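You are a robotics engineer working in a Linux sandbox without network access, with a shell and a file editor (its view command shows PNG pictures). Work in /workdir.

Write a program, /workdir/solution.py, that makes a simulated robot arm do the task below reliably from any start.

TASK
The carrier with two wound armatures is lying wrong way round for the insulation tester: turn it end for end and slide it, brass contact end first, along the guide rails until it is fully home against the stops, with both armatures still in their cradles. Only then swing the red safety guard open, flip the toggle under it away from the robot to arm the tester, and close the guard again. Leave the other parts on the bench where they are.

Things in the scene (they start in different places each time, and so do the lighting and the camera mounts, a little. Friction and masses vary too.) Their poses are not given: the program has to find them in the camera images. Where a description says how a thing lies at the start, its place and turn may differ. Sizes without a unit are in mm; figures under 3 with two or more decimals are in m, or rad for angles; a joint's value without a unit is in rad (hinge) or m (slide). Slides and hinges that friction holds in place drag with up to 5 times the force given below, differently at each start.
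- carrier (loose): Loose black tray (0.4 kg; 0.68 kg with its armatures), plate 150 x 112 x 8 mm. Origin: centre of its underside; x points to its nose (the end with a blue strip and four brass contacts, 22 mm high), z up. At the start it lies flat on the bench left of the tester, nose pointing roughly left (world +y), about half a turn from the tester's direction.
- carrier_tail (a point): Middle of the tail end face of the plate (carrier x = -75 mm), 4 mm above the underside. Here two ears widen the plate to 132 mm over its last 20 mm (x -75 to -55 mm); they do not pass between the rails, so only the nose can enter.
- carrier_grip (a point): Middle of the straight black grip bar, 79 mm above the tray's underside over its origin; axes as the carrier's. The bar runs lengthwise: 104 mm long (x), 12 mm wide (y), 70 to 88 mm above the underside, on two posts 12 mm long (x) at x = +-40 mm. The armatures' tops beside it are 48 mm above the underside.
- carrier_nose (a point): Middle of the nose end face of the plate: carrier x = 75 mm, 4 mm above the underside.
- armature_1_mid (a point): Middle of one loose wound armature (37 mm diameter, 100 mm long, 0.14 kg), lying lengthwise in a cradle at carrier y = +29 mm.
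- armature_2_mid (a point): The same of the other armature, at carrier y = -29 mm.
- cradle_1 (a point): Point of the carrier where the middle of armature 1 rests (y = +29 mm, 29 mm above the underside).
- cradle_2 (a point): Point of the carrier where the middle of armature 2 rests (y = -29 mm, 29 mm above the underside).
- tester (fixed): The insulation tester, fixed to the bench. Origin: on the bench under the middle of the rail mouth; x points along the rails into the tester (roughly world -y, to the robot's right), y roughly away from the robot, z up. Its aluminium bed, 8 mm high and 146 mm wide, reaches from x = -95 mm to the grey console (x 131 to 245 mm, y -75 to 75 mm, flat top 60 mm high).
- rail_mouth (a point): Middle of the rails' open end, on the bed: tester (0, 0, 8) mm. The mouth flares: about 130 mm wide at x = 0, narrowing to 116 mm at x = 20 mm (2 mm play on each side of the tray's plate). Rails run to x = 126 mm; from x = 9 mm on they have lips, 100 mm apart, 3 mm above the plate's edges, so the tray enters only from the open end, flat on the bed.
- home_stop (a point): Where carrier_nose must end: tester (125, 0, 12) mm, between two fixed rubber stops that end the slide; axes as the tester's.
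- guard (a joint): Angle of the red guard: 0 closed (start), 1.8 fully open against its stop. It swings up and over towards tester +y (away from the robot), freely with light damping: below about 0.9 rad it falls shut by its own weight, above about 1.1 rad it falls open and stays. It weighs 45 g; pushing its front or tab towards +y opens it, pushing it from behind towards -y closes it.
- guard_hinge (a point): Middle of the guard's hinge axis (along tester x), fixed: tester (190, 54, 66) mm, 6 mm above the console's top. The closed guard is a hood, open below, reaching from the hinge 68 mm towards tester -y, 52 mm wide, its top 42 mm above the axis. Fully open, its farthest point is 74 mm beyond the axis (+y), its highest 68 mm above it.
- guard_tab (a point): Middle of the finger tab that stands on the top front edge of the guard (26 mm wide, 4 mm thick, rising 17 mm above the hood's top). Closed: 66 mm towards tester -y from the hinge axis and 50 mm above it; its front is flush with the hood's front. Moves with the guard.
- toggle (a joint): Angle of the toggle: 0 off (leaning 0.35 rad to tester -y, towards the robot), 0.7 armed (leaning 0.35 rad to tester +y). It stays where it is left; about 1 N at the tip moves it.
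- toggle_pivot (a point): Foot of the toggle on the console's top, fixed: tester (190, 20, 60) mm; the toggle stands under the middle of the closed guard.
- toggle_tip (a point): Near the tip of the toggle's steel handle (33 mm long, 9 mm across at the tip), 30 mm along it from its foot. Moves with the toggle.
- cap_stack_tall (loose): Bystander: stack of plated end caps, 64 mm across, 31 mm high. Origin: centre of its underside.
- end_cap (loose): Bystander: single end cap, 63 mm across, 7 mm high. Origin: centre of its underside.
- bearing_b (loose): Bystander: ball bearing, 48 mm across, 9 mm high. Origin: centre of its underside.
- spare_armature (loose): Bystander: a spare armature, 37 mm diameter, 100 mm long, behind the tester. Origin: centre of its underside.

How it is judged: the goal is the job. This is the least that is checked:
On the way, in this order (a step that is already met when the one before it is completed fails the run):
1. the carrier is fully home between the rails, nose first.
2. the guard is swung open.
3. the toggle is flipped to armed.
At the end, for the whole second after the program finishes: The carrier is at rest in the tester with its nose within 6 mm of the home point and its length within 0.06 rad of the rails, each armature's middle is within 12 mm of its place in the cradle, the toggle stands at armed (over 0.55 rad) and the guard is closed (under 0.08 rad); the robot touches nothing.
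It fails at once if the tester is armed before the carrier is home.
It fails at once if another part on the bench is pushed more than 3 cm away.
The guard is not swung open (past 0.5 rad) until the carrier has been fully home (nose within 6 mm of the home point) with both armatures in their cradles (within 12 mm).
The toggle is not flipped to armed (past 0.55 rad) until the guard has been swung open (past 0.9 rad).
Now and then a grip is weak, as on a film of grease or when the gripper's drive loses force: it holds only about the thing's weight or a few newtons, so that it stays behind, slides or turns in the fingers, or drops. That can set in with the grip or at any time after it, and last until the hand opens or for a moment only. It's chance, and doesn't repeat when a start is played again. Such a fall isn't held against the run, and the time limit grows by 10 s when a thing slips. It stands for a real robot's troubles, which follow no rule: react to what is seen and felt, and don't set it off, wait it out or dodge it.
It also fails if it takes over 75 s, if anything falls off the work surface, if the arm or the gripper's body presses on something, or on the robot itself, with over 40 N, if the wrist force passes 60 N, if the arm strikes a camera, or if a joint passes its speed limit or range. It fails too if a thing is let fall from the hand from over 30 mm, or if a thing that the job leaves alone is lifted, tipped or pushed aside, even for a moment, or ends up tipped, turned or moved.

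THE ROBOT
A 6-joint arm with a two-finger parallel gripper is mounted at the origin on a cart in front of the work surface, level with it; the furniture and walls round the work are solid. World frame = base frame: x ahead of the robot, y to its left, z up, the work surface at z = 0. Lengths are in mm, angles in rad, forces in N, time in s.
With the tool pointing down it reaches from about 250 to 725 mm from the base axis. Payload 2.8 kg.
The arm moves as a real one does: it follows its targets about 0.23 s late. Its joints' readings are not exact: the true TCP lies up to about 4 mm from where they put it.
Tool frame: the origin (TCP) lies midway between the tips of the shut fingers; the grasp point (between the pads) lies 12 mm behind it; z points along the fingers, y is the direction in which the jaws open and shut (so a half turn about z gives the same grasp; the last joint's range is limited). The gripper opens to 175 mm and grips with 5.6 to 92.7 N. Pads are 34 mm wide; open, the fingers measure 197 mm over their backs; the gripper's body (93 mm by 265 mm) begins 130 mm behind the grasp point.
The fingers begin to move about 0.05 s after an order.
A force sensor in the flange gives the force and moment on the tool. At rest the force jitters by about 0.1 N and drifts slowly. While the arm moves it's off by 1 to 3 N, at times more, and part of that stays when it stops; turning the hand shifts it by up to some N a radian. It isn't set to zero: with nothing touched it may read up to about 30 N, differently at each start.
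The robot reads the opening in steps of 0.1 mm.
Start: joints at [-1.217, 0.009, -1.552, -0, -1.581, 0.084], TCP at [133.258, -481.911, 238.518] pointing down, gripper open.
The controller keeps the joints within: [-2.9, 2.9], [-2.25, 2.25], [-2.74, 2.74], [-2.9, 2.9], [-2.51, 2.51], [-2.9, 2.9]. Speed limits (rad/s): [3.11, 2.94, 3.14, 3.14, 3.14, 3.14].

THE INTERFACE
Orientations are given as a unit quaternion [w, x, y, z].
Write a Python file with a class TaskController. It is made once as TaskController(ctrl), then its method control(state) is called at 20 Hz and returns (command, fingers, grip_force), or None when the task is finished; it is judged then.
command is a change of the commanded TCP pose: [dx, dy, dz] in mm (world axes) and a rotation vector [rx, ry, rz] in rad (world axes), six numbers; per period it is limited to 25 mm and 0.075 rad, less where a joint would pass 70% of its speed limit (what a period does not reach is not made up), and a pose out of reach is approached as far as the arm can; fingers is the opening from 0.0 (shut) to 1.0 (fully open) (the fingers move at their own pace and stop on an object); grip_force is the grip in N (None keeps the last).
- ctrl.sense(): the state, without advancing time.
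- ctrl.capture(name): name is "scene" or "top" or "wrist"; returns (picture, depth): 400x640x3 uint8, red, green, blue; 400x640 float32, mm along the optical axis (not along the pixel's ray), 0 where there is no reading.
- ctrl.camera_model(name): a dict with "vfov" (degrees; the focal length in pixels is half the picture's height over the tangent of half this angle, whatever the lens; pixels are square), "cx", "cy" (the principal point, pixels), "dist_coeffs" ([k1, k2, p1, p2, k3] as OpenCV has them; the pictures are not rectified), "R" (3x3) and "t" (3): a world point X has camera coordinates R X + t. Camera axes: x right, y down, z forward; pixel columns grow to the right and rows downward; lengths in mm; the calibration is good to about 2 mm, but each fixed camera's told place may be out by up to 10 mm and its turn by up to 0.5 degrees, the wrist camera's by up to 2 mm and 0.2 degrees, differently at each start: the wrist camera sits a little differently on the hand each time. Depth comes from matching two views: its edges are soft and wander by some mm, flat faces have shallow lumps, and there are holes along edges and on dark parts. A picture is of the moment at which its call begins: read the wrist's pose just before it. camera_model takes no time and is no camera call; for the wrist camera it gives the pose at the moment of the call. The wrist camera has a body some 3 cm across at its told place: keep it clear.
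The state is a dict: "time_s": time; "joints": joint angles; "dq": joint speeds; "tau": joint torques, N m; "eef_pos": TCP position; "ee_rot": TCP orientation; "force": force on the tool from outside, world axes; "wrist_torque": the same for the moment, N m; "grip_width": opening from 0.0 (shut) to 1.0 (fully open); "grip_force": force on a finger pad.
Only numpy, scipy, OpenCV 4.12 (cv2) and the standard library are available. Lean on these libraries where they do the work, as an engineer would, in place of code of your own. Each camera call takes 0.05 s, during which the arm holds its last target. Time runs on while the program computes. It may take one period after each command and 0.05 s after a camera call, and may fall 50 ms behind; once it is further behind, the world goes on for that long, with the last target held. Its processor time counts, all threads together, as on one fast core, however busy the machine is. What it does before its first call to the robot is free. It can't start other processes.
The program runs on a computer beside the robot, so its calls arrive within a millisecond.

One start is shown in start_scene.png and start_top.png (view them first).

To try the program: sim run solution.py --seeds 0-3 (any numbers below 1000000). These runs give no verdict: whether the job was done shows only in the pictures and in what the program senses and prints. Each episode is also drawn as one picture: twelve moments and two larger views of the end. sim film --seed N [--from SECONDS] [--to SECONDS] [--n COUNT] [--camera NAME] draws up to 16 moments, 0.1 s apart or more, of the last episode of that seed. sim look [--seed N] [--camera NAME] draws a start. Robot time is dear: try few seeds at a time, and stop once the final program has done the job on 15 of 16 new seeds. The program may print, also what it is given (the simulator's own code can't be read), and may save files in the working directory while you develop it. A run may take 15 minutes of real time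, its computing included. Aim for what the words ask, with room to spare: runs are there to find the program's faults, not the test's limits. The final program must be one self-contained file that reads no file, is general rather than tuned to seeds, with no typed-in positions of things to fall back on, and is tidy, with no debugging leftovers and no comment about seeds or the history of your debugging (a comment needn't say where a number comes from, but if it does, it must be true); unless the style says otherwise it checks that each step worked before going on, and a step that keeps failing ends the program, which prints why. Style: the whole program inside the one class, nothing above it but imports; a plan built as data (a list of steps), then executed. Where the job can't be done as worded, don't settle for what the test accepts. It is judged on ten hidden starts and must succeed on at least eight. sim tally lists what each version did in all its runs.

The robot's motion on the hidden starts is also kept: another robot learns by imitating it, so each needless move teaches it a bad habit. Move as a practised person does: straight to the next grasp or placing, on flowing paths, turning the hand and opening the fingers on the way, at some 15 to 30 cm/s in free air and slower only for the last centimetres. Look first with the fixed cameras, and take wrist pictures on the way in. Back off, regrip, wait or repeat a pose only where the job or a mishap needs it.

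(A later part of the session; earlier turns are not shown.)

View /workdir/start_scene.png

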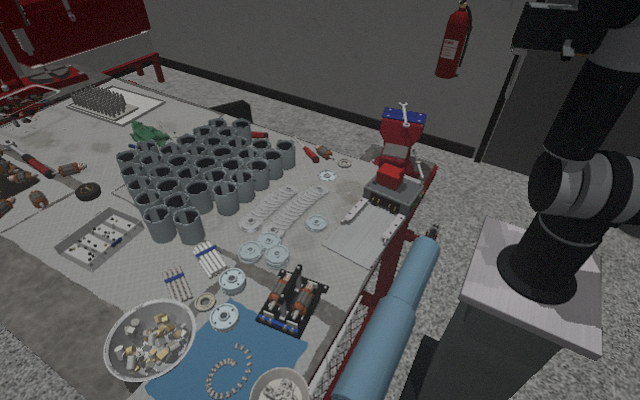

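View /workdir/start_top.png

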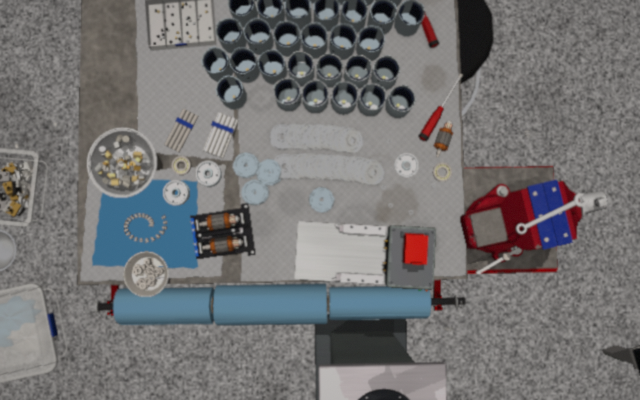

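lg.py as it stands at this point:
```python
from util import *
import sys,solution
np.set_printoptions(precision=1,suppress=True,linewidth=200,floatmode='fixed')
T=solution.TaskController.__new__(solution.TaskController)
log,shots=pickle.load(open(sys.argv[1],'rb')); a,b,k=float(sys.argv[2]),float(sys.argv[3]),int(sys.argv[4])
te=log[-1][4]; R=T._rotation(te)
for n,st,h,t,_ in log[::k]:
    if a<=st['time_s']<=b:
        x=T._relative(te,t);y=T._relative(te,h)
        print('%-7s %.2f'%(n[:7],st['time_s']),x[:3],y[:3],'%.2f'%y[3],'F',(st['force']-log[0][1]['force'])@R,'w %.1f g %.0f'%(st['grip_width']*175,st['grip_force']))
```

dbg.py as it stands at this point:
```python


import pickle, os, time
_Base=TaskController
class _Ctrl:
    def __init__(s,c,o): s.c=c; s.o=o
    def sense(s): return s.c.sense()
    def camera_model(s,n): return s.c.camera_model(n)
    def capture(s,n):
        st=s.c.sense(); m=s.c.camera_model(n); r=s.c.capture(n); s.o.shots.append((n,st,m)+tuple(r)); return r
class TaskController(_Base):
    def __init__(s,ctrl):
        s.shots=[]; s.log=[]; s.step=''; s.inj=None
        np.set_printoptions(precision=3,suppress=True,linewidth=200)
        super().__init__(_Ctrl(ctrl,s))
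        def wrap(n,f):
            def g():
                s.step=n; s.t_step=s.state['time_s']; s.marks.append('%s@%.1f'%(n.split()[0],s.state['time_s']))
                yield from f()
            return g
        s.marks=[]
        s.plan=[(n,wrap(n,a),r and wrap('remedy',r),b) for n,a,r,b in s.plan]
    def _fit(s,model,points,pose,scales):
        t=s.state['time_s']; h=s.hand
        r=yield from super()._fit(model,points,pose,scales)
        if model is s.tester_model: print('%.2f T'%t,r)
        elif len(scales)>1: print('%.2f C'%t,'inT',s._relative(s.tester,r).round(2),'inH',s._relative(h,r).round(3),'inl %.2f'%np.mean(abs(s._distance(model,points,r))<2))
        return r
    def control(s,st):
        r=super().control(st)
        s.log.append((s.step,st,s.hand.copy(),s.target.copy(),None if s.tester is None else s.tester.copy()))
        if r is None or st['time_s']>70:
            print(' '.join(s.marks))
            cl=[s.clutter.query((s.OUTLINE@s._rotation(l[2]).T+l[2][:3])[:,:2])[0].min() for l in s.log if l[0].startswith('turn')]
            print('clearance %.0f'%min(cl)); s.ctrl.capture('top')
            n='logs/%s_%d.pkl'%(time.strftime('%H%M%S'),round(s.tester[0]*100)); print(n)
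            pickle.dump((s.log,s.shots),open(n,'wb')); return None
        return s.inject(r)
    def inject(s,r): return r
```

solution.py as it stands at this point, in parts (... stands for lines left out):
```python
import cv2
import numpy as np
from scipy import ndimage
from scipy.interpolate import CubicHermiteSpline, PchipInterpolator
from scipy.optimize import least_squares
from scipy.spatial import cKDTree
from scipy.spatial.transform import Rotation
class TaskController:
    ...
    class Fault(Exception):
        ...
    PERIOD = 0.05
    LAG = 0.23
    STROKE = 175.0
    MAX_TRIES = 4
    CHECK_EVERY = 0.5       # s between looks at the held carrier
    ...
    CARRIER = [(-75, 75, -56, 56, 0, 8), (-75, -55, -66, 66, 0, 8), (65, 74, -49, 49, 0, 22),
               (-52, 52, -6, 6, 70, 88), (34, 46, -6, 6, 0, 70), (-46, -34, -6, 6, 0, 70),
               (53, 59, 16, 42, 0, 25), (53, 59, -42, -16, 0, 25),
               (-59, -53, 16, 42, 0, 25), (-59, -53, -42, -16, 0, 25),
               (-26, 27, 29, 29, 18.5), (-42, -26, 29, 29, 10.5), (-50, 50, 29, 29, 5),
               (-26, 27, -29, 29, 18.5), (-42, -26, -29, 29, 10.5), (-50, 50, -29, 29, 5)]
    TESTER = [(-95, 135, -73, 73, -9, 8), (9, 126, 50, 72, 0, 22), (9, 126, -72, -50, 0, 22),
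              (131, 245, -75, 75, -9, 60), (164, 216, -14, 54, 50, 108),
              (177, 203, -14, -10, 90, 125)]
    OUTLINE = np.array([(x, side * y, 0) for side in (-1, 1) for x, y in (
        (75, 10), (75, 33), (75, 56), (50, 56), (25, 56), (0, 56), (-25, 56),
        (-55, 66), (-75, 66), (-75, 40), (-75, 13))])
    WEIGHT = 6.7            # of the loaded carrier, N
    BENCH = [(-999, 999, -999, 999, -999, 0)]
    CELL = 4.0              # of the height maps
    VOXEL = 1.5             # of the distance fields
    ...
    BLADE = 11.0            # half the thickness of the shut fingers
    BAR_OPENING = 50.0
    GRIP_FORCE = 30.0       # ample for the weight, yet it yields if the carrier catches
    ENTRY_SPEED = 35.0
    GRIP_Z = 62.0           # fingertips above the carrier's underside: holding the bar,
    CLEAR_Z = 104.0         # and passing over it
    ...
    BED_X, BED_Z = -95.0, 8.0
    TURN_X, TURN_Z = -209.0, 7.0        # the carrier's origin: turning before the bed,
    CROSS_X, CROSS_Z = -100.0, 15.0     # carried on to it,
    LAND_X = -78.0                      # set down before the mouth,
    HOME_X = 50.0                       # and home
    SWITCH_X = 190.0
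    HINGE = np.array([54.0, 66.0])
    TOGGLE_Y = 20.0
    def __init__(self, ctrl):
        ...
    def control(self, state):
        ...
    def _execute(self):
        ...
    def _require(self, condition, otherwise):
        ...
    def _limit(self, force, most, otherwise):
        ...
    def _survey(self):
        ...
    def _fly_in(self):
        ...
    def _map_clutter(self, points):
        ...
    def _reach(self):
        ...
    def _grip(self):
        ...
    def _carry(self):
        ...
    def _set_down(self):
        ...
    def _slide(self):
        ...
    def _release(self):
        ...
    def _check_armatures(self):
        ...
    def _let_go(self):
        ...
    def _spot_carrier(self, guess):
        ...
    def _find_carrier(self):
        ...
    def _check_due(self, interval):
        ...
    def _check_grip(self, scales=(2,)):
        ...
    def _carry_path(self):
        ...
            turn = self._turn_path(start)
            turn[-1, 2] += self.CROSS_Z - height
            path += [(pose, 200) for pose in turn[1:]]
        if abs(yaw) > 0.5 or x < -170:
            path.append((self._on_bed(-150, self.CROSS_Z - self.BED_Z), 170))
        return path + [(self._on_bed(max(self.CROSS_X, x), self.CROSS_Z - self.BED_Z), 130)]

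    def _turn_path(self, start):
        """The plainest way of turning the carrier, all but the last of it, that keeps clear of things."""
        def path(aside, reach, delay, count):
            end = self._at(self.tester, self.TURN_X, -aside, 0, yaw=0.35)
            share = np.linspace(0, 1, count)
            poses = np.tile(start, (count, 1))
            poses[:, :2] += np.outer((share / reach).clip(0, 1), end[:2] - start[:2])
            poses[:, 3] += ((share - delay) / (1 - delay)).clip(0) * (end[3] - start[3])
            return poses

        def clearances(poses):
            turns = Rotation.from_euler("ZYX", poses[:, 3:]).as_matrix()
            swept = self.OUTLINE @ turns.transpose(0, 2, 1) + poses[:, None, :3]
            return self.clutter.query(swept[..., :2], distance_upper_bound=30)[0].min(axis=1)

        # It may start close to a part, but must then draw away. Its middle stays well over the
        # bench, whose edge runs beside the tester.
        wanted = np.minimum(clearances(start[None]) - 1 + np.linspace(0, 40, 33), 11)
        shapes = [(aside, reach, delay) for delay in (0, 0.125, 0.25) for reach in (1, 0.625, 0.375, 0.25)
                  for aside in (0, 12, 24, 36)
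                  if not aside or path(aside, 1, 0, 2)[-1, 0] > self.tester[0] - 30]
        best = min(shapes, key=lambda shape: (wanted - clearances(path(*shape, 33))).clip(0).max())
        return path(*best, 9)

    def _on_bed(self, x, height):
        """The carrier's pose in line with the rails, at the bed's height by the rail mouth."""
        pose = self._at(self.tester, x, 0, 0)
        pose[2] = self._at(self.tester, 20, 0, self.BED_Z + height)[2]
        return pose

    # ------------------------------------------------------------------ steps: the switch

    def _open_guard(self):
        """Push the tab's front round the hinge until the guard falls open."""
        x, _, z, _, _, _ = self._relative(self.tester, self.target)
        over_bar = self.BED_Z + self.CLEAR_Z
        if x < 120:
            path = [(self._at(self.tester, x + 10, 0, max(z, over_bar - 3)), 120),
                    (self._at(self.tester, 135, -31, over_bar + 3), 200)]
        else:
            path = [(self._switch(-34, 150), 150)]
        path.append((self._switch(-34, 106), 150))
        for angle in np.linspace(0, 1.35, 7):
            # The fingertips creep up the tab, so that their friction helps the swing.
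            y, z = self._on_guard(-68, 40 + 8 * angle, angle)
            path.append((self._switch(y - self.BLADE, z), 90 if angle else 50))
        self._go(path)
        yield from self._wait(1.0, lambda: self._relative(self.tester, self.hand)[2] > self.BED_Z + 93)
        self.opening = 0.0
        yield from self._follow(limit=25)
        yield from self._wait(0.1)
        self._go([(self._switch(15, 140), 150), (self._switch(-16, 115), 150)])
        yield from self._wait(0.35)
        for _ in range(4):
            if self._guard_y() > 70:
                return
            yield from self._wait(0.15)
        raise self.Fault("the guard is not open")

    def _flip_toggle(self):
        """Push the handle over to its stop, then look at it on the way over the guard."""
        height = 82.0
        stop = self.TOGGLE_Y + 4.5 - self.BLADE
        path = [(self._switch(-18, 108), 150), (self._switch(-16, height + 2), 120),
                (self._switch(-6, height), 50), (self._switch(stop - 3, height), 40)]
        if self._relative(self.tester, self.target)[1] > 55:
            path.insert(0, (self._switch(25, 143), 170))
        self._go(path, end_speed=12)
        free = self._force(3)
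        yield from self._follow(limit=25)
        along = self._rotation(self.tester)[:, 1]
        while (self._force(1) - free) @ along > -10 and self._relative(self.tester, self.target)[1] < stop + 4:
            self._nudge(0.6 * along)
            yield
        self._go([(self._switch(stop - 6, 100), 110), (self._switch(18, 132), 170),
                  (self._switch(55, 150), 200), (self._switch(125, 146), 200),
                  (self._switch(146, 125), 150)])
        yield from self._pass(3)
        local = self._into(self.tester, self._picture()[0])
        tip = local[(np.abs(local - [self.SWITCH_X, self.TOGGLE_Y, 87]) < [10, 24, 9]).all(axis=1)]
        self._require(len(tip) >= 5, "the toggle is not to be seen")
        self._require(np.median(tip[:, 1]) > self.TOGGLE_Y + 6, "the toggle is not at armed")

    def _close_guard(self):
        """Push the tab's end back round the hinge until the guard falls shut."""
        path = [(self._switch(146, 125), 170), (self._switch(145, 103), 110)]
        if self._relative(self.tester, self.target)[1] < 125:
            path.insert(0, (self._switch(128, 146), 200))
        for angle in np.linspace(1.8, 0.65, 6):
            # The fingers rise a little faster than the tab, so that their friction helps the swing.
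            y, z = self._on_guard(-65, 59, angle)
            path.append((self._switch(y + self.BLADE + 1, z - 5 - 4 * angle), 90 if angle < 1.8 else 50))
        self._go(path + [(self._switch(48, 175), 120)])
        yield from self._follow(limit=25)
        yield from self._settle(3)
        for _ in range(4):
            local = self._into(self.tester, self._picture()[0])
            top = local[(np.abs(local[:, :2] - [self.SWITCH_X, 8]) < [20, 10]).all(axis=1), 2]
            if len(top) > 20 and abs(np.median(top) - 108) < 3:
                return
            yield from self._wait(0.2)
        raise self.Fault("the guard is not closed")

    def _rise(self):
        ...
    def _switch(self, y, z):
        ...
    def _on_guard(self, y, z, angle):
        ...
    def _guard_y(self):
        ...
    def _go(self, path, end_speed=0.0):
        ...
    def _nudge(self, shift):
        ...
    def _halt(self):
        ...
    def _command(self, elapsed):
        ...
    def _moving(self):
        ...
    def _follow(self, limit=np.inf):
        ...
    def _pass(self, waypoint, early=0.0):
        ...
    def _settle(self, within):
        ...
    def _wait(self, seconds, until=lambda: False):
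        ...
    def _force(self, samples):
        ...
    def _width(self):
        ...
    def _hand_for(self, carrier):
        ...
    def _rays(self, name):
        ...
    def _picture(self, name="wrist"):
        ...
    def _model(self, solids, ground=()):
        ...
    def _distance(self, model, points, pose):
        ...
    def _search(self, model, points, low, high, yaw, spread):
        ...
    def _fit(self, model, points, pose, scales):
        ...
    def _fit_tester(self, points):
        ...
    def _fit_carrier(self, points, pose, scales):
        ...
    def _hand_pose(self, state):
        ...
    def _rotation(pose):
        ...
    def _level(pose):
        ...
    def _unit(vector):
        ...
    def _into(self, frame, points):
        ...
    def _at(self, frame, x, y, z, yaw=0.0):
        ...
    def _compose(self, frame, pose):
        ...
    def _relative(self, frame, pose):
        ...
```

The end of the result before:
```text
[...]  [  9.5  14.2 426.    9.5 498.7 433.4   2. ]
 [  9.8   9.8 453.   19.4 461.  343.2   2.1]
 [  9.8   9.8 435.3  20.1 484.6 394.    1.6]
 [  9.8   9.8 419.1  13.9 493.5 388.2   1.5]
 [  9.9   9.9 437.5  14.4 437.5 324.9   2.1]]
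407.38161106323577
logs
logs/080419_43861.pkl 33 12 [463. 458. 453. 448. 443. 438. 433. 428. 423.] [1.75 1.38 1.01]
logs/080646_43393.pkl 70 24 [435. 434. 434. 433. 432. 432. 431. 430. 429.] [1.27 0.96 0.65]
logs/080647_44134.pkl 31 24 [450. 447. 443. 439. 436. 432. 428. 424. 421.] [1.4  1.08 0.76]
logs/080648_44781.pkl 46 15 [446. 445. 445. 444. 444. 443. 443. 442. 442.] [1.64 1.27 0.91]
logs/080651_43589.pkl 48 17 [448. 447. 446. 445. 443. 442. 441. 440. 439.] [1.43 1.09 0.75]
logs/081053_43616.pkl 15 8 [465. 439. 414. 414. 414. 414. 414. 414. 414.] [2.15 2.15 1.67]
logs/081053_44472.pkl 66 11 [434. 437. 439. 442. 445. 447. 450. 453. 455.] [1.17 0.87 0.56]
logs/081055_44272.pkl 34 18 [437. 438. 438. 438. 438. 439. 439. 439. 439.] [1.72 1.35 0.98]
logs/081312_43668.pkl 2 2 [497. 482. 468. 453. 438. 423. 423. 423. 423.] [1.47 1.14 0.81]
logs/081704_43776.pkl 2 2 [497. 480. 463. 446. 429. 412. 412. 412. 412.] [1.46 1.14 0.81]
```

```bash
cd /workdir; python3 - <<'E'
s=open('solution.py').read()
def between(a,b,new):
    global s
    i=s.index(a); j=s.index(b,i); s=s[:i]+new+s[j:]
between("    def _turn_path","    def _on_bed",'''    def _turn_path(self, start):
        """The plainest way of turning the carrier, all but the last of it, that keeps clear of things.

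        It may turn further aside, get there sooner (along and across the lane), or start turning later.
        """
        axes = self._rotation(self._level(self.tester))[:2, :2]

        def path(aside, arrive, delay, count):
            end = self._at(self.tester, self.TURN_X, -aside, 0, yaw=0.35)
            share = np.linspace(0, 1, count)
            poses = np.tile(start, (count, 1))
            poses[:, :2] += ((share[:, None] / arrive).clip(0, 1) * ((end - start)[:2] @ axes)) @ axes.T
            poses[:, 3] += ((share - delay) / (1 - delay)).clip(0) * (end[3] - start[3])
            return poses

        def clearances(poses):
            turns = Rotation.from_euler("ZYX", poses[:, 3:]).as_matrix()
            swept = self.OUTLINE @ turns.transpose(0, 2, 1) + poses[:, None, :3]
            return self.clutter.query(swept[..., :2], distance_upper_bound=30)[0].min(axis=1)

        # It may start close to a part, but must then draw away. Its middle stays well over the
        # bench, whose edge runs beside the tester.
        wanted = np.minimum(clearances(start[None]) - 1 + np.linspace(0, 40, 33), 11)
        asides = [0] + [aside for aside in (12, 24, 36)
                        if self._at(self.tester, self.TURN_X, -aside, 0)[0] > self.tester[0] - 30]
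        arrivals = [(1, 1), (1, 0.5), (1, 0.25), (0.5, 0.5), (0.25, 0.25)]
        shapes = [(aside, arrive, delay) for delay in (0, 0.125, 0.25) for arrive in arrivals for aside in asides]
        best = min(shapes, key=lambda shape: (wanted - clearances(path(*shape, 33))).clip(0).max())
        return path(*best, 9)

''')
open('solution.py','w').write(s)
E
cp solution.py /tmp/solution.py; (cd /tmp; OMP_NUM_THREADS=1 python3 o2.py | tail -33)
rm -rf injq; mkdir injq; cat solution.py dbg.py inj2.py > dev.py; sed '$d' inj.py >> dev.py; echo "CASES=[[('turn',1.6,None),('slide',1.2,None)]]" >> dev.py; sim run dev.py --seeds 8
. mk.sh; mk "[[('turn',2.7,None)],[('turn',3.1,None)],[('turn',3.45,None)]]"; sim run dev.py --seeds 9-11
```

```text
257
[[  6.3   8.4 415.8  11.6 488.6 304.3   1.4]
 [  8.    8.2 430.3  21.3 481.  274.6   1.3]
 [  8.3   8.3 415.8  21.3 492.7 325.8   1.2]
 [  8.4   8.4 431.4  16.6 518.5 412.3   1.9]
 [  8.8   8.8 418.9  16.2 482.5 343.8   1.7]
 [  8.9   8.9 434.8  21.3 494.6 337.7   1.6]
 [  9.    9.  449.   15.5 495.2 281.6   2.1]
 [  9.3   9.3 443.3  20.6 518.5 433.5   1. ]
 [  9.6  11.8 410.2  15.4 494.  413.5   1.8]
 [  9.8   9.8 453.   19.5 461.  343.2   2.1]
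 [  9.8   9.8 435.3  20.5 484.6 394.    1.6]
 [  9.8   9.8 441.8  15.6 493.5 388.2   1.5]
 [  9.9   9.9 437.5  15.6 437.5 324.9   2.1]
 [  9.9   9.9 441.6  20.  492.  336.1   1.1]
 [ 10.1  10.1 415.1  15.4 500.5 271.2   1.7]
 [ 10.3  10.3 432.7  20.4 486.6 312.7   1.2]
 [ 10.4  10.4 415.7   5.2 484.2 334.8   1. ]
 [ 10.7  13.9 419.1  10.8 501.  364.7   1.2]
 [ 10.7  10.7 426.   10.1 510.4 407.2   1.1]
 [ 10.7  10.7 433.1  15.3 502.9 365.3   1.3]]
404.71090478494773
logs
logs/080419_43861.pkl 33 12 [463. 458. 453. 448. 443. 438. 433. 428. 423.] [1.75 1.38 1.01]
logs/080646_43393.pkl 70 24 [435. 434. 434. 433. 432. 432. 431. 430. 429.] [1.27 0.96 0.65]
logs/080647_44134.pkl 31 24 [450. 447. 443. 439. 436. 432. 428. 424. 421.] [1.4  1.08 0.76]
logs/080648_44781.pkl 46 15 [446. 445. 445. 444. 444. 443. 443. 442. 442.] [1.64 1.27 0.91]
logs/080651_43589.pkl 48 17 [448. 447. 446. 445. 443. 442. 441. 440. 439.] [1.43 1.09 0.75]
logs/081053_43616.pkl 15 11 [465. 439. 414. 414. 414. 414. 414. 414. 414.] [2.15 1.73 1.31]
logs/081053_44472.pkl 66 11 [434. 437. 439. 442. 445. 447. 450. 453. 455.] [1.17 0.87 0.56]
logs/081055_44272.pkl 34 18 [437. 438. 438. 438. 438. 439. 439. 439. 439.] [1.72 1.35 0.98]
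logs/081312_43668.pkl 2 2 [497. 479. 460. 441. 423. 423. 423. 423. 423.] [1.47 1.14 0.81]
logs/081704_43776.pkl 2 2 [497. 479. 460. 442. 423. 424. 424. 424. 424.] [1.46 1.14 0.81]
seed 8: stopped at 25.47 s: the force at the wrist passed 60 N (25.47 s, 0.07 s of it while the program computed)
  peaks (forces smoothed over 0.04 s; joint_speed as a share of its limit): {'wrist_N': 60.95, 'joint_speed': 0.48}
  printed:
    CASE [('turn', 1.6, None), ('slide', 1.2, None)]
    2.48 T [436.899 121.539   3.478  -1.51    0.001   0.005]
    3.42 C inT [-235.03   74.64   -0.03    2.97   -0.      0.  ] inH [ 119.208   -1.009 -166.04     0.21    -0.002   -0.   ] inl 0.66
    6.53 INJECT
    6.7 s: could not turn the carrier round: the carrier slipped in the fingers
    7.12 C inT [-218.93   -1.15   -0.1     1.21   -0.     -0.  ] inH [ -0.364   1.17  -71.039   0.049  -0.006   0.001] inl 0.86
    9.07 C inT [-218.1    -0.99    0.11    1.19    0.     -0.  ] inH [  55.048   -1.232 -179.228   -0.012   -0.      -0.002] inl 0.84
    12.57 C inT [-121.83    0.39   14.75    0.01   -0.01   -0.01] inH [  0.414   0.835 -63.223   0.     -0.006  -0.003] inl 0.84
    12.72 T [437.753 118.233   3.383  -1.516   0.005   0.002]
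    14.53 INJECT
    14.8 s: could not slide it home: the carrier slipped in the fingers
    15.18 C inT [-19.67  -0.78   7.97   0.    -0.01  -0.01] inH [-49.666  -0.708 -62.727   0.006  -0.002  -0.008] inl 0.68
    15.62 C inT [-19.39   0.07   7.38   0.    -0.01  -0.  ] inH [-50.501   0.4   -63.189   0.001  -0.01   -0.003] inl 0.74
    16.93 C inT [-19.3    0.18   7.45   0.01  -0.01  -0.  ] inH [ -0.54    0.733 -62.238   0.009  -0.005   0.   ] inl 0.75
    17.07 T [437.323 119.724   3.732  -1.51    0.007   0.001]
    18.0 s: could not slide it home: the carrier slipped in the fingers
    18.38 C inT [-17.92   0.61   7.45   0.    -0.01  -0.01] inH [-49.321   0.027 -63.345   0.003  -0.004  -0.011] inl 0.69
    18.82 C inT [-17.34   0.88   6.9    0.    -0.02  -0.  ] inH [-50.154   2.301 -63.478  -0.     -0.011  -0.002] inl 0.74
    20.12 C inT [-17.35   1.27   7.03   0.    -0.01  -0.  ] inH [ -0.734   0.696 -62.174   0.003  -0.006  -0.001] inl 0.75
    20.27 T [437.321 119.719   3.742  -1.51    0.007   0.001]
    22.52 C inT [50.85 -0.19  7.56  0.01 -0.01 -0.  ] inH [ -2.447   0.221 -62.976   0.007  -0.005  -0.   ] inl 0.79
    22.68 T [437.782 119.339   4.097  -1.513   0.007  -0.002]
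seed 8 drawn, picture: /workdir/pics/film_20_8.png
1 run
seed 9: ran (24.47 s, 0.07 s of it while the program computed)
  peaks (forces smoothed over 0.04 s; joint_speed as a share of its limit): {'wrist_N': 14.9, 'joint_speed': 0.45}
  printed:
    CASE [('turn', 3.45, None)]
    2.37 T [448.059  71.251   2.077  -1.512   0.002   0.008]
    3.62 C inT [-323.51   30.8    -0.01   -2.74   -0.01    0.01] inH [ 115.864  -26.463 -168.117    0.309   -0.006    0.   ] inl 0.79
    8.57 INJECT
    8.7 s: could not turn the carrier round: the carrier slipped in the fingers
    9.02 C inT [-127.24   -1.47    4.97    0.01   -0.08   -0.01] inH [-24.82   -1.675 -73.244   0.01   -0.079  -0.004] inl 0.75
    9.47 C inT [-127.31   -1.49    5.05    0.01   -0.08   -0.01] inH [-26.36   -1.56  -72.868   0.012  -0.078  -0.001] inl 0.80
    11.22 C inT [-122.55   -1.73   15.34    0.01   -0.01   -0.01] inH [ -0.282  -0.674 -62.302   0.001  -0.004   0.001] inl 0.79
    11.37 T [445.912  67.516   2.418  -1.508   0.004   0.001]
    14.47 C inT [48.3   0.03  7.65  0.   -0.01 -0.  ] inH [ -0.711  -0.973 -62.338   0.     -0.006  -0.   ] inl 0.81
    14.62 T [445.705  68.959   2.534  -1.511   0.002   0.001]
    Done: carrier home, tester armed, guard closed
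    survey@0.0 fly@0.2 reach@3.8 grip@4.9 turn@5.1 remedy@8.7 reach@9.6 grip@10.3 turn@10.6 set@11.2 slide@12.0 release@14.3 check@14.7 open@14.7 flip@17.9 close@20.7
    clearance 1
    logs/082332_44570.pkl
seed 10: ran (25.08 s, 0.13 s of it while the program computed)
  peaks (forces smoothed over 0.04 s; joint_speed as a share of its limit): {'wrist_N': 14.87, 'joint_speed': 0.46}
  printed:
    CASE [('turn', 2.7, None)]
    2.33 T [447.881  68.457   2.058  -1.637   0.005   0.004]
    3.78 C inT [-315.13  -12.06   -1.38   -2.55   -0.      0.01] inH [  93.386  -50.719 -166.695    0.241   -0.005    0.001] inl 0.79
    7.93 INJECT
    8.2 s: could not turn the carrier round: the carrier slipped in the fingers
    8.83 C inT [-210.49  -33.6    -1.42    0.35   -0.01   -0.01] inH [ -4.635   1.374 -80.924   0.055  -0.007  -0.002] inl 0.84
    9.28 C inT [-210.38  -33.38   -1.2     0.34   -0.     -0.  ] inH [ -6.639   3.386 -79.967   0.054  -0.      0.003] inl 0.83
    11.63 C inT [-122.66    0.87   14.76    0.02   -0.01   -0.01] inH [ -0.126   1.835 -62.849   0.009  -0.008  -0.   ] inl 0.73
    11.78 T [449.954  64.453   1.77   -1.636   0.009   0.001]
    15.03 C inT [49.43  0.5   7.83  0.01 -0.01  0.  ] inH [ -1.193   1.535 -63.034   0.009  -0.005   0.001] inl 0.79
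    15.18 T [448.818  65.04    2.148  -1.63    0.006   0.003]
    Done: carrier home, tester armed, guard closed
    survey@0.0 fly@0.2 reach@4.0 grip@5.0 turn@5.2 remedy@8.2 reach@9.4 grip@10.0 turn@10.3 set@11.6 slide@12.4 release@14.9 check@15.2 open@15.3 flip@18.4 close@21.1
    clearance 1
    logs/082310_44882.pkl
seed 11: ran (21.42 s, 0.07 s of it while the program computed)
  peaks (forces smoothed over 0.04 s; joint_speed as a share of its limit): {'wrist_N': 15.55, 'joint_speed': 0.44}
  printed:
    CASE [('turn', 3.1, None)]
    2.33 T [432.723  85.543  -1.271  -1.661  -0.002   0.004]
    3.48 C inT [-308.22  -20.37    1.63    2.91   -0.     -0.  ] inH [ 115.37    23.064 -170.484    0.182   -0.002   -0.005] inl 0.79
    8.03 C inT [-124.84   -1.07   16.19    0.     -0.01   -0.01] inH [ -0.2    -0.765 -62.298  -0.003  -0.006  -0.002] inl 0.78
    8.18 T [432.867  84.955  -0.057  -1.662   0.006  -0.001]
    11.28 C inT [49.06 -0.31  8.07 -0.   -0.   -0.  ] inH [ -2.188  -0.995 -62.374  -0.001   0.003  -0.004] inl 0.81
    11.43 T [433.152  85.697   0.479  -1.666   0.004  -0.002]
    Done: carrier home, tester armed, guard closed
    survey@0.0 fly@0.2 reach@3.7 grip@4.7 turn@5.0 set@8.0 slide@8.7 release@11.1 check@11.5 open@11.5 flip@14.7 close@17.5
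    clearance 1
    logs/082314_43315.pkl
seed 9 drawn, picture: /workdir/pics/film_23_9.png
seed 10 drawn, picture: /workdir/pics/film_23_10.png
seed 11 drawn, picture: /workdir/pics/film_23_11.png
3 run
```

```bash
cd /workdir; python3 - <<'E'
s=open('solution.py').read()
def rep(a,b):
    global s
    assert s.count(a)==1,a
    s=s.replace(a,b)
rep('''        self._go([(self._switch(15, 140), 150), (self._switch(-16, 115), 150)])
        yield from self._wait(0.35)
''','''        # The fingers stay high on the way back until the guard is seen to stay open.
        self._go([(self._switch(5, 150), 150)])
        yield from self._wait(0.3)
''')
rep("path.insert(0, (self._switch(25, 143), 170))","path.insert(0, (self._switch(15, 142), 170))")
rep("self._relative(self.tester, self.target)[1] > 55:","self._relative(self.tester, self.target)[1] > 30:")
rep('''        yield from self._settle(3)
        for _ in range(4):''','''        yield from self._wait(0.4)
        for _ in range(4):''')
open('solution.py','w').write(s)
d=open('dbg.py').read()
d=d.replace("cl=[s.clutter.query","tr=cKDTree(s.clutter.data[:-37]); cl=[tr.query")
open('dbg.py','w').write(d)
E
cat solution.py dbg.py inj2.py > dev.py; sim run dev.py --seeds 8;  python3 lg.py $(ls -t logs/*|head -1) 5 40 3
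```

```text
seed 8: ran (32.53 s, 0.08 s of it while the program computed)
  peaks (forces smoothed over 0.04 s; joint_speed as a share of its limit): {'wrist_N': 14.83, 'joint_speed': 0.48}
  printed:
    2.48 T [436.803 121.355   3.455  -1.509   0.001   0.005]
    3.43 C inT [-235.37   75.27   -0.01    2.97   -0.      0.  ] inH [ 119.523   -1.018 -166.043    0.21    -0.004   -0.   ] inl 0.66
    8.08 C inT [-120.09    0.4    15.36    0.01   -0.01   -0.01] inH [ -0.304   0.616 -63.115   0.002  -0.01   -0.001] inl 0.84
    8.23 T [437.61  118.313   3.432  -1.514   0.005   0.001]
    11.43 C inT [49.61  0.37  7.73  0.   -0.01 -0.  ] inH [ -1.036   0.355 -63.023   0.004  -0.005  -0.001] inl 0.79
    11.58 T [437.925 119.491   4.128  -1.513   0.007  -0.   ]
    14.7 s: could not open the guard: the guard is not open
    20.8 s: could not flip the toggle: the toggle is not at armed
    27.7 s: could not close the guard: the guard is not closed
    Done: carrier home, tester armed, guard closed
    survey@0.0 fly@0.2 reach@3.6 grip@4.7 turn@4.9 set@8.1 slide@8.8 release@11.3 check@11.6 open@11.7 remedy@14.7 open@15.1 flip@17.9 remedy@20.8 flip@21.2 close@24.6 remedy@27.7 close@28.1
    clearance 1
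    logs/082520_43793.pkl
seed 8 drawn, picture: /workdir/pics/film_24_8.png
1 run
turn th 5.03 [-238.1   73.1   64.1] [-238.2   73.7   61.1] 2.98 F [-10.9  14.1   4.4] w 11.9 g 30
turn th 5.18 [-238.2   73.1   68.4] [-238.3   73.7   61.1] 2.98 F [-10.6  14.4   4.4] w 11.9 g 30
turn th 5.33 [-236.7   65.2   68.4] [-236.6   71.3   61.7] 2.98 F [-10.6  11.6  -7.1] w 11.9 g 30
turn th 5.53 [-234.4   52.5   68.4] [-236.9   68.2   66.8] 2.88 F [-9.9 12.6 -7.1] w 11.9 g 30
turn th 5.68 [-232.1   39.9   68.4] [-234.7   59.0   67.5] 2.74 F [-9.0 13.5 -7.1] w 11.9 g 30
turn th 5.83 [-229.8   27.2   68.5] [-232.7   48.1   67.6] 2.55 F [-8.4 14.5 -6.9] w 11.9 g 30
turn th 6.03 [-227.5   13.8   68.5] [-229.8   31.8   67.9] 2.27 F [-4.7 13.3 -7.1] w 11.9 g 30
turn th 6.18 [-225.2    0.1   68.5] [-228.1   21.7   68.1] 2.10 F [-4.6 14.0 -6.6] w 11.9 g 30
turn th 6.33 [-222.8   -1.8   68.5] [-225.8    8.9   67.9] 1.89 F [-3.7 13.1 -6.6] w 11.9 g 30
turn th 6.53 [-220.7   -1.8   68.5] [-223.0   -0.7   68.6] 1.61 F [-0.0  9.9 -6.8] w 11.9 g 30
turn th 6.68 [-218.5   -1.8   68.5] [-221.5   -2.5   68.4] 1.44 F [-0.1  9.9 -7.7] w 11.9 g 30
turn th 6.83 [-216.2   -1.9   68.5] [-220.5   -3.8   68.2] 1.24 F [ 1.0  8.2 -6.8] w 11.9 g 30
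turn th 7.03 [-214.2   -1.9   69.4] [-218.2   -4.3   68.2] 0.96 F [ 0.5  6.4 -6.4] w 11.9 g 30
turn th 7.18 [-212.2   -1.9   75.4] [-216.5   -4.3   68.4] 0.79 F [ 1.4  4.5 -6.6] w 11.9 g 30
turn th 7.33 [-197.3   -1.9   76.5] [-215.8   -3.0   70.9] 0.59 F [ 0.9  3.9 -7.8] w 11.9 g 30
turn th 7.53 [-156.1   -1.8   76.3] [-205.4   -2.5   75.0] 0.31 F [-0.5  1.1 -5.3] w 11.9 g 30
turn th 7.68 [-136.6   -1.7   76.5] [-184.5   -3.0   75.6] 0.15 F [-1.7 -0.6 -6.6] w 11.9 g 30
turn th 7.83 [-118.4   -1.6   76.6] [-156.0   -3.5   76.2] 0.05 F [-0.8 -1.7 -5.6] w 11.9 g 30
turn th 8.03 [-103.3   -1.5   76.7] [-127.5   -2.0   76.9] 0.01 F [-0.7 -1.3 -6.6] w 11.9 g 30
set it  8.23 [-96.0  -1.7  76.1] [-110.2   -1.5   77.0] 0.01 F [-1.2 -1.5 -6.1] w 11.9 g 30
set it  8.38 [-90.1  -1.6  74.6] [-101.9   -1.5   76.8] 0.01 F [-1.6 -1.1 -6.9] w 11.9 g 30
set it  8.53 [-84.3  -1.1  72.5] [-95.0  -1.6  75.9] 0.00 F [-2.0 -1.8 -6.4] w 11.9 g 30
set it  8.68 [-79.7  -0.9  70.8] [-88.7  -1.3  74.2] 0.00 F [-2.0 -0.8 -6.3] w 11.9 g 30
slide i 8.83 [-74.6  -1.0  69.7] [-83.3  -1.1  72.4] -0.00 F [-2.1 -1.5 -6.9] w 11.9 g 30
slide i 9.03 [-67.1  -1.0  69.7] [-77.8  -1.0  70.5] -0.00 F [-2.2 -0.6 -7.0] w 11.9 g 30
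slide i 9.18 [-59.6  -1.0  69.6] [-72.2  -1.0  70.1] -0.00 F [-1.9 -1.3 -6.8] w 11.9 g 30
slide i 9.33 [-52.1  -1.0  69.5] [-65.0  -1.0  70.0] -0.00 F [-2.1 -1.5 -6.7] w 11.9 g 30
slide i 9.53 [-44.5  -1.0  69.4] [-56.1  -0.9  69.9] -0.00 F [-2.4 -1.5 -6.8] w 11.9 g 30
slide i 9.68 [-34.8  -1.0  69.4] [-49.8  -1.0  69.8] -0.00 F [-2.0 -1.7 -5.9] w 11.9 g 30
slide i 9.83 [-18.5  -1.0  69.4] [-41.9  -1.0  69.7] -0.00 F [-2.6 -0.7 -6.5] w 11.9 g 30
slide i 10.03 [-0.5 -1.0 69.4] [-27.3  -0.9  69.8] -0.00 F [-2.3 -1.2 -6.6] w 11.9 g 30
slide i 10.18 [17.5 -1.0 69.5] [-13.1  -0.8  69.8] -0.00 F [-2.5 -1.9 -5.7] w 11.9 g 30
slide i 10.33 [34.8 -1.1 69.5] [ 4.1 -0.6 69.9] -0.00 F [-2.7 -0.9 -5.7] w 11.9 g 30
slide i 10.53 [44.2 -1.1 69.5] [25.1 -0.5 70.0] -0.00 F [-3.0 -1.1 -5.2] w 11.9 g 30
slide i 10.68 [48.1 -1.1 69.5] [36.6 -0.5 70.0] -0.00 F [-3.4 -1.3 -3.5] w 11.9 g 30
slide i 10.83 [50.0 -1.1 69.5] [43.9 -0.6 70.0] -0.00 F [-3.3 -1.4 -2.9] w 11.9 g 30
slide i 10.98 [51.8 -1.1 69.6] [47.6 -0.6 70.0] -0.00 F [-4.6 -1.3 -2.2] w 11.9 g 30
slide i 11.13 [53.6 -1.1 69.6] [49.8 -0.6 70.0] -0.00 F [-4.9 -1.1 -1.4] w 11.9 g 30
release 11.28 [50.7 -0.6 70.0] [50.8 -0.6 70.1] -0.00 F [-12.0  -1.5   1.0] w 11.9 g 30
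release 11.43 [50.8 -0.6 70.7] [51.5 -0.5 70.2] -0.00 F [-2.3 -1.3 -0.1] w 27.5 g 0
check t 11.63 [53.2 -0.6 82.6] [52.0 -1.1 70.2] -0.00 F [-2.0 -0.6 -0.4] w 49.5 g 0
open th 11.83 [ 61.0   0.1 107.1] [52.3 -1.7 77.2] -0.00 F [-1.0 -1.2 -0.5] w 49.9 g 0
open th 11.98 [ 77.9  -6.4 111.8] [55.3 -1.1 91.9] 0.00 F [-2.5 -0.5  0.1] w 50.1 g 0
open th 12.13 [109.4 -22.9 114.2] [ 65.5  -1.1 106.3] 0.00 F [-3.2 -1.7 -1.2] w 50.1 g 0
open th 12.28 [138.8 -31.2 114.9] [ 88.0 -10.1 113.3] 0.00 F [-2.7 -1.0  1.0] w 22.6 g 0
open th 12.43 [167.7 -32.8 111.1] [117.4 -22.1 116.5] 0.00 F [-1.3 -1.8  0.7] w 1.3 g 0
open th 12.58 [188.3 -33.9 106.4] [146.0 -28.4 116.2] -0.00 F [-1.2 -1.3 -0.8] w 0.4 g 0
open th 12.73 [190.0 -29.9 106.0] [172.0 -32.0 113.9] -0.00 F [-1.0 -0.7 -0.0] w 0.4 g 0
open th 12.88 [190.0 -22.0 110.7] [185.8 -33.2 109.3] -0.00 F [-0.6 -1.7 -0.4] w 0.4 g 0
open th 13.03 [190.0 -14.4 122.7] [188.8 -28.2 107.7] -0.00 F [-1.6 -1.5 -1.8] w 0.4 g 0
open th 13.18 [190.0  -5.0 132.4] [189.7 -20.5 115.4] 0.00 F [-4.2 -6.0  2.2] w 0.4 g 2
open th 13.33 [190.0   6.2 140.6] [190.9 -10.6 125.7] 0.00 F [-2.1 -1.2 -0.7] w 0.4 g 0
open th 13.48 [190.0  15.6 145.6] [191.4  -1.4 134.7] -0.00 F [-0.7 -2.5 -0.1] w 0.4 g 0
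open th 13.63 [190.0  21.2 148.0] [191.0   8.8 141.6] -0.00 F [-1.3 -0.9  0.3] w 0.4 g 0
open th 13.78 [190.0  21.7 148.2] [190.6  16.5 145.7] -0.00 F [-2.0 -1.1  0.5] w 0.4 g 0
open th 13.93 [190.0  16.6 148.7] [190.4  20.1 147.5] 0.00 F [-1.8 -1.0  0.0] w 0.4 g 0
open th 14.08 [190.0   8.0 149.7] [190.3  19.9 148.1] 0.00 F [-1.8 -1.0 -0.5] w 0.4 g 0
open th 14.28 [190.0   5.0 150.0] [189.4  12.2 149.6] 0.00 F [-1.5 -0.8  0.2] w 0.4 g 0
open th 14.53 [190.0   5.0 150.0] [189.5   6.3 150.6] 0.00 F [-1.5 -0.6  0.2] w 0.4 g 0
remedy  14.73 [190.0   5.0 150.5] [189.9   5.2 150.2] 0.00 F [-1.3 -0.8  0.0] w 0.4 g 0
remedy  14.88 [190.0   5.0 155.3] [190.1   5.0 150.3] 0.00 F [-1.3 -0.7 -0.6] w 0.4 g 0
remedy  15.03 [190.0   5.0 159.8] [189.9   3.3 151.0] -0.00 F [-1.8 -1.1 -0.7] w 0.4 g 0
open th 15.18 [190.0  -0.6 159.3] [190.0   4.0 155.9] -0.00 F [-1.2 -0.9 -0.5] w 0.4 g 0
open th 15.33 [190.0 -20.1 156.1] [190.2   4.0 159.6] 0.00 F [-1.7 -0.5 -0.3] w 0.4 g 0
open th 15.48 [190.0 -33.8 150.8] [190.2  -6.9 159.0] 0.00 F [-2.3 -0.5  0.4] w 0.4 g 0
open th 15.63 [190.1 -34.0 129.7] [190.0 -24.1 155.6] -0.00 F [-1.7 -1.1  1.0] w 0.4 g 0
open th 15.78 [190.0 -34.0 106.2] [190.1 -31.2 145.6] -0.00 F [-0.2 -0.8  1.7] w 0.4 g 0
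open th 15.93 [190.0 -27.5 106.0] [190.1 -33.3 123.9] -0.00 F [-1.3 -1.1 -1.0] w 0.4 g 0
open th 16.08 [190.0 -19.7 112.2] [190.4 -32.3 110.8] -0.00 F [-0.5 -0.5  0.7] w 0.4 g 0
open th 16.23 [190.0 -11.3 124.7] [191.1 -27.0 108.0] -0.00 F [-0.9 -2.2 -1.2] w 0.4 g 0
open th 16.38 [190.0  -1.0 133.6] [191.1 -19.7 116.6] -0.00 F [ -3.0 -10.9   7.4] w 0.4 g 5
open th 16.53 [190.0  10.5 140.6] [191.1  -9.3 126.8] -0.00 F [-3.9 -8.2  7.1] w 0.4 g 4
open th 16.68 [190.0  23.0 145.6] [191.2   2.8 135.2] -0.00 F [-2.2 -3.0  2.3] w 0.4 g 1
open th 16.83 [190.0  36.3 148.6] [190.9  14.5 141.4] -0.00 F [-0.9 -1.8 -0.3] w 0.4 g 0
open th 16.98 [190.0  50.5 148.6] [190.3  26.8 146.1] -0.00 F [-1.4 -1.8  0.5] w 0.4 g 0
open th 17.13 [190.0  62.1 148.1] [190.0  40.1 148.2] -0.00 F [-2.4 -1.1  0.8] w 0.4 g 0
open th 17.28 [190.0  72.3 145.5] [189.9  53.1 148.3] -0.00 F [-1.6 -1.1  0.1] w 0.4 g 0
open th 17.43 [190.0  77.6 143.5] [189.9  63.9 147.2] 0.00 F [-1.6 -0.8  0.6] w 0.4 g 0
open th 17.58 [190.0  77.7 143.5] [189.7  71.2 144.9] 0.00 F [-1.6 -1.6  0.3] w 0.4 g 0
open th 17.73 [190.0  70.8 144.1] [189.8  75.2 143.8] 0.00 F [-1.6 -1.1 -0.4] w 0.4 g 0
open th 17.88 [190.0  54.0 145.6] [189.8  75.4 143.8] -0.00 F [-1.4 -0.5 -0.1] w 0.4 g 0
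flip th 18.08 [190.0  19.4 142.8] [188.4  61.5 145.0] 0.00 F [-1.4  0.0  0.0] w 0.4 g 0
flip th 18.23 [190.0  -1.6 133.1] [188.5  41.3 144.8] 0.00 F [-0.6 -0.3 -0.1] w 0.4 g 0
flip th 18.38 [190.0 -16.8 113.7] [188.6  16.7 141.2] 0.00 F [-1.5 -0.8  1.1] w 0.4 g 0
flip th 18.53 [190.0 -17.4  93.1] [188.7  -3.2 128.5] 0.00 F [-1.2 -2.6  0.6] w 0.4 g 0
flip th 18.68 [190.0 -14.3  83.1] [188.8 -13.2 110.5] 0.00 F [-1.9 -1.2  0.3] w 0.4 g 0
flip th 18.83 [190.0  -6.0  82.0] [189.2 -14.5  94.2] 0.00 F [-1.7 -1.3 -0.8] w 0.4 g 0
flip th 18.98 [190.0   1.2  82.0] [189.6 -12.2  84.6] 0.00 F [-1.6 -2.1 -0.2] w 0.4 g 0
flip th 19.13 [190.0   7.7  82.0] [190.5  -5.3  82.3] -0.00 F [-1.1 -1.6  0.9] w 0.4 g 1
flip th 19.28 [190.0  10.5  82.0] [191.3   1.7  82.3] -0.00 F [-2.0 -3.6  1.7] w 0.4 g 1
flip th 19.43 [190.0  12.3  82.0] [191.1   7.5  82.2] -0.00 F [-0.3 -3.3  2.1] w 0.4 g 1
flip th 19.58 [190.0  14.1  82.0] [190.6  10.3  82.2] -0.00 F [-0.3 -3.5 -0.5] w 0.4 g 1
flip th 19.73 [190.0  15.9  82.0] [190.3  12.2  82.2] -0.00 F [-0.5 -6.2 -0.3] w 0.4 g 2
flip th 19.88 [190.0  12.3  86.6] [190.4  12.8  81.8] -0.00 F [ -0.3 -14.5   6.0] w 0.4 g 7
flip th 20.03 [190.0   7.7  97.4] [190.4  12.6  82.1] -0.00 F [ 0.2 -9.4 -2.0] w 0.4 g 4
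flip th 20.18 [190.0  12.0 119.2] [190.2  12.0  88.4] -0.00 F [-1.0 -0.4 -0.8] w 0.4 g 0
flip th 20.33 [190.0  27.7 140.4] [189.9  10.4 103.9] 0.00 F [-0.4 -1.8 -0.7] w 0.4 g 0
flip th 20.48 [190.0  58.0 150.0] [190.7  19.5 127.6] 0.00 F [-2.1 -3.9  0.4] w 0.4 g 0
flip th 20.63 [190.0  92.0 149.0] [191.1  40.8 146.1] 0.00 F [-1.3 -1.3  1.4] w 0.4 g 0
remedy  20.78 [190.0 113.1 148.1] [191.2  69.4 152.3] 0.00 F [-1.8 -1.9 -0.3] w 0.4 g 0
remedy  20.98 [190.0 113.1 155.9] [191.1 104.4 150.8] 0.00 F [-0.6 -0.2 -0.5] w 0.4 g 0
remedy  21.13 [190.0 113.1 160.0] [190.8 110.9 153.4] 0.00 F [-1.3 -1.3 -0.7] w 0.4 g 0
flip th 21.28 [190.0 109.5 159.6] [190.6 112.8 159.0] 0.00 F [-1.0 -1.0 -0.2] w 0.4 g 0
flip th 21.43 [190.0  93.3 157.6] [190.5 112.6 160.3] 0.00 F [-1.3 -0.2  0.7] w 0.4 g 0
flip th 21.58 [190.0  69.2 154.2] [189.6 102.8 158.0] 0.00 F [-0.8 -1.5 -0.1] w 0.4 g 0
flip th 21.73 [190.0  42.7 149.4] [188.3  84.6 156.2] 0.00 F [-1.3 -0.7  0.0] w 0.4 g 0
flip th 21.88 [190.0  19.5 143.6] [188.2  61.1 153.2] 0.00 F [-1.7 -1.2  0.9] w 0.4 g 0
flip th 22.03 [190.0  -0.1 132.9] [188.3  36.5 148.7] 0.00 F [-1.4 -0.6  0.1] w 0.4 g 0
flip th 22.18 [190.0 -16.4 114.3] [188.4  15.2 141.8] 0.00 F [-0.7 -1.3  0.5] w 0.4 g 0
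flip th 22.33 [190.0 -17.4  94.0] [188.4  -4.0 128.3] 0.00 F [-1.2 -1.4  0.5] w 0.4 g 0
flip th 22.48 [190.0 -14.6  83.2] [188.5 -14.3 110.8] 0.00 F [-1.5 -1.6  0.3] w 0.4 g 0
flip th 22.63 [190.0  -6.3  82.0] [189.2 -15.3  94.5] 0.00 F [-1.9 -1.4 -0.8] w 0.4 g 0
flip th 22.78 [190.0   0.9  82.0] [189.6 -12.7  84.9] 0.00 F [-0.8 -2.0 -1.1] w 0.4 g 0
flip th 22.93 [190.0   7.5  82.0] [190.4  -5.8  82.3] -0.00 F [-1.7 -1.4  0.2] w 0.4 g 0
flip th 23.08 [190.0  10.5  82.0] [191.4   1.9  82.3] -0.00 F [-1.3 -1.6  0.2] w 0.4 g 0
flip th 23.23 [190.0  12.3  82.0] [191.2   7.4  82.2] -0.00 F [-1.1 -1.2  0.1] w 0.4 g 0
flip th 23.38 [190.0  14.1  82.0] [190.6  10.3  82.3] -0.00 F [-1.5 -1.5 -0.3] w 0.4 g 0
flip th 23.53 [190.0  15.9  82.0] [190.3  12.3  82.3] -0.00 F [-0.4 -6.3  0.1] w 0.4 g 2
flip th 23.68 [190.0  14.6  84.1] [190.3  12.8  82.0] -0.00 F [  0.2 -13.7   6.7] w 0.4 g 7
flip th 23.83 [190.0   8.9  93.2] [190.2  12.8  82.1] -0.00 F [  0.9 -12.4   4.6] w 0.4 g 6
flip th 23.98 [190.0   9.1 109.3] [190.0  12.8  85.5] -0.00 F [-0.9 -1.5 -1.2] w 0.4 g 0
flip th 24.13 [190.0  19.9 134.2] [189.5   9.6  96.9] 0.00 F [-0.9 -2.3 -1.6] w 0.4 g 0
flip th 24.28 [190.0  47.6 149.1] [190.0  14.7 118.7] 0.00 F [-1.5 -1.4  0.4] w 0.4 g 0
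flip th 24.43 [190.0  79.7 149.5] [190.7  31.9 140.9] -0.00 F [-1.6 -2.3  0.7] w 0.4 g 0
flip th 24.58 [190.0 112.6 147.6] [190.8  58.5 150.9] -0.00 F [-1.5 -2.2 -0.2] w 0.4 g 0
close t 24.78 [190.0 144.1 131.1] [190.8  98.3 151.6] 0.00 F [-0.3 -1.8 -0.7] w 0.4 g 0
close t 24.93 [190.0 145.7 110.1] [190.7 123.8 146.6] 0.00 F [-1.7 -1.3  1.6] w 0.4 g 0
close t 25.08 [190.0 142.9 103.1] [190.5 139.6 127.8] 0.00 F [-1.5  0.5 -0.2] w 0.4 g 0
close t 25.23 [190.0 135.0 108.8] [190.4 144.0 112.8] -0.00 F [-1.6 -0.2 -0.1] w 0.4 g 0
close t 25.38 [190.0 127.5 119.0] [189.9 138.5 106.1] -0.00 F [-1.0 -0.4 -1.3] w 0.4 g 0
close t 25.53 [190.0 118.9 128.1] [189.5 134.6 112.8] 0.00 F [-2.0 -0.4 -1.1] w 0.4 g 0
close t 25.68 [190.0 107.3 137.3] [188.7 126.6 122.5] 0.00 F [-0.8  0.2  0.0] w 0.4 g 0
close t 25.83 [190.0  91.8 147.9] [188.8 116.5 131.0] 0.00 F [-1.2 -0.3 -0.1] w 0.4 g 0
close t 25.98 [190.0  75.4 158.4] [189.5 103.0 140.5] 0.00 F [-1.4 -0.1  0.2] w 0.4 g 0
close t 26.13 [190.0  60.7 167.4] [189.8  87.6 151.1] 0.00 F [-2.2 -0.8 -0.1] w 0.4 g 0
close t 26.28 [190.0  50.7 173.4] [189.8  72.2 161.3] 0.00 F [-0.9 -0.7 -0.4] w 0.4 g 0
close t 26.43 [190.0  48.0 175.0] [189.9  59.3 169.4] 0.00 F [-1.8 -1.0 -0.2] w 0.4 g 0
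close t 26.58 [190.0  48.0 175.0] [190.0  51.7 173.8] -0.00 F [-1.6 -1.3 -0.5] w 0.4 g 0
close t 26.73 [190.0  48.0 175.0] [190.0  49.0 174.7] -0.00 F [-1.4 -1.2  0.1] w 0.4 g 0
close t 26.88 [190.0  48.0 175.0] [190.0  48.2 174.7] 0.00 F [-1.7 -0.9  0.3] w 0.4 g 0
close t 27.08 [190.0  48.0 175.0] [190.0  48.0 175.0] 0.00 F [-1.2 -1.1  0.1] w 0.4 g 0
close t 27.28 [190.0  48.0 175.0] [190.0  48.0 175.2] -0.00 F [-1.3 -0.9 -0.1] w 0.4 g 0
close t 27.48 [190.0  48.0 175.0] [190.0  48.0 175.3] -0.00 F [-1.5 -1.2 -0.5] w 0.4 g 0
remedy  27.68 [190.0  48.0 174.4] [190.0  48.0 175.3] -0.00 F [-1.8 -1.0 -0.2] w 0.4 g 0
remedy  27.83 [190.0  48.0 168.2] [190.0  47.9 175.2] -0.00 F [-1.6 -1.1 -0.1] w 0.4 g 0
remedy  27.98 [190.0  48.0 161.2] [189.8  46.5 172.8] -0.00 F [-1.3 -1.6  0.9] w 0.4 g 0
close t 28.13 [190.0  49.3 159.9] [190.0  47.4 167.7] 0.00 F [-1.5 -1.4  0.5] w 0.4 g 0
close t 28.28 [190.0  66.0 158.1] [190.1  47.9 163.1] 0.00 F [-1.5 -1.8  0.4] w 0.4 g 0
close t 28.43 [190.0  93.2 154.3] [190.7  53.7 159.4] -0.00 F [-1.7 -2.8 -0.6] w 0.4 g 0
close t 28.58 [190.0 120.2 148.6] [191.9  73.8 157.4] -0.00 F [-1.2 -1.8 -0.3] w 0.4 g 0
close t 28.73 [190.0 141.1 135.0] [192.0  99.2 152.6] -0.00 F [-0.7 -1.8 -0.2] w 0.4 g 0
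close t 28.88 [190.0 145.8 113.7] [192.1 123.2 144.3] -0.00 F [-0.9 -0.2  0.8] w 0.4 g 0
close t 29.03 [190.0 144.2 103.0] [192.1 138.8 127.1] -0.00 F [-1.0  1.2  0.5] w 0.4 g 0
close t 29.18 [190.0 135.8 105.1] [191.3 144.0 112.2] -0.00 F [-2.1 -0.2 -0.5] w 0.4 g 0
close t 29.33 [190.0 127.2 117.1] [190.4 139.6 104.7] -0.00 F [-1.4 -0.4 -1.8] w 0.4 g 0
close t 29.48 [190.0 117.2 126.5] [189.9 134.5 109.7] -0.00 F [-1.0 -0.1 -1.2] w 0.4 g 0
close t 29.63 [190.0 106.0 133.9] [189.0 126.2 120.5] 0.00 F [-1.3 -0.4 -0.4] w 0.4 g 0
close t 29.78 [190.0  93.7 139.8] [188.5 115.5 129.0] 0.00 F [-1.5 -0.1  0.4] w 0.4 g 0
close t 29.93 [190.0  80.8 143.6] [189.2 103.3 135.6] 0.00 F [-1.6 -0.9  0.4] w 0.4 g 0
close t 30.08 [190.0  67.1 145.1] [189.7  90.6 140.7] 0.00 F [-1.7 -1.0  0.1] w 0.4 g 0
close t 30.23 [190.0  51.6 144.8] [190.0  77.4 144.0] 0.00 F [-1.1 -0.7  0.3] w 0.4 g 0
close t 30.38 [190.1  49.0 149.9] [190.0  62.5 145.0] -0.00 F [-1.5 -1.4 -0.0] w 0.4 g 0
close t 30.53 [190.0  48.2 165.9] [190.0  52.9 147.1] -0.00 F [-1.5 -1.6 -1.0] w 0.4 g 0
close t 30.68 [190.0  48.0 175.0] [190.0  48.0 154.5] -0.00 F [-1.6 -1.6 -1.5] w 0.4 g 0
close t 30.83 [190.0  48.0 175.0] [190.1  48.2 167.4] 0.00 F [-1.7 -1.3 -0.1] w 0.4 g 0
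close t 30.98 [190.0  48.0 175.0] [190.1  48.2 173.2] 0.00 F [-1.2 -1.1 -0.5] w 0.4 g 0
close t 31.13 [190.0  48.0 175.0] [190.1  47.8 174.3] 0.00 F [-1.3 -1.0 -0.7] w 0.4 g 0
```

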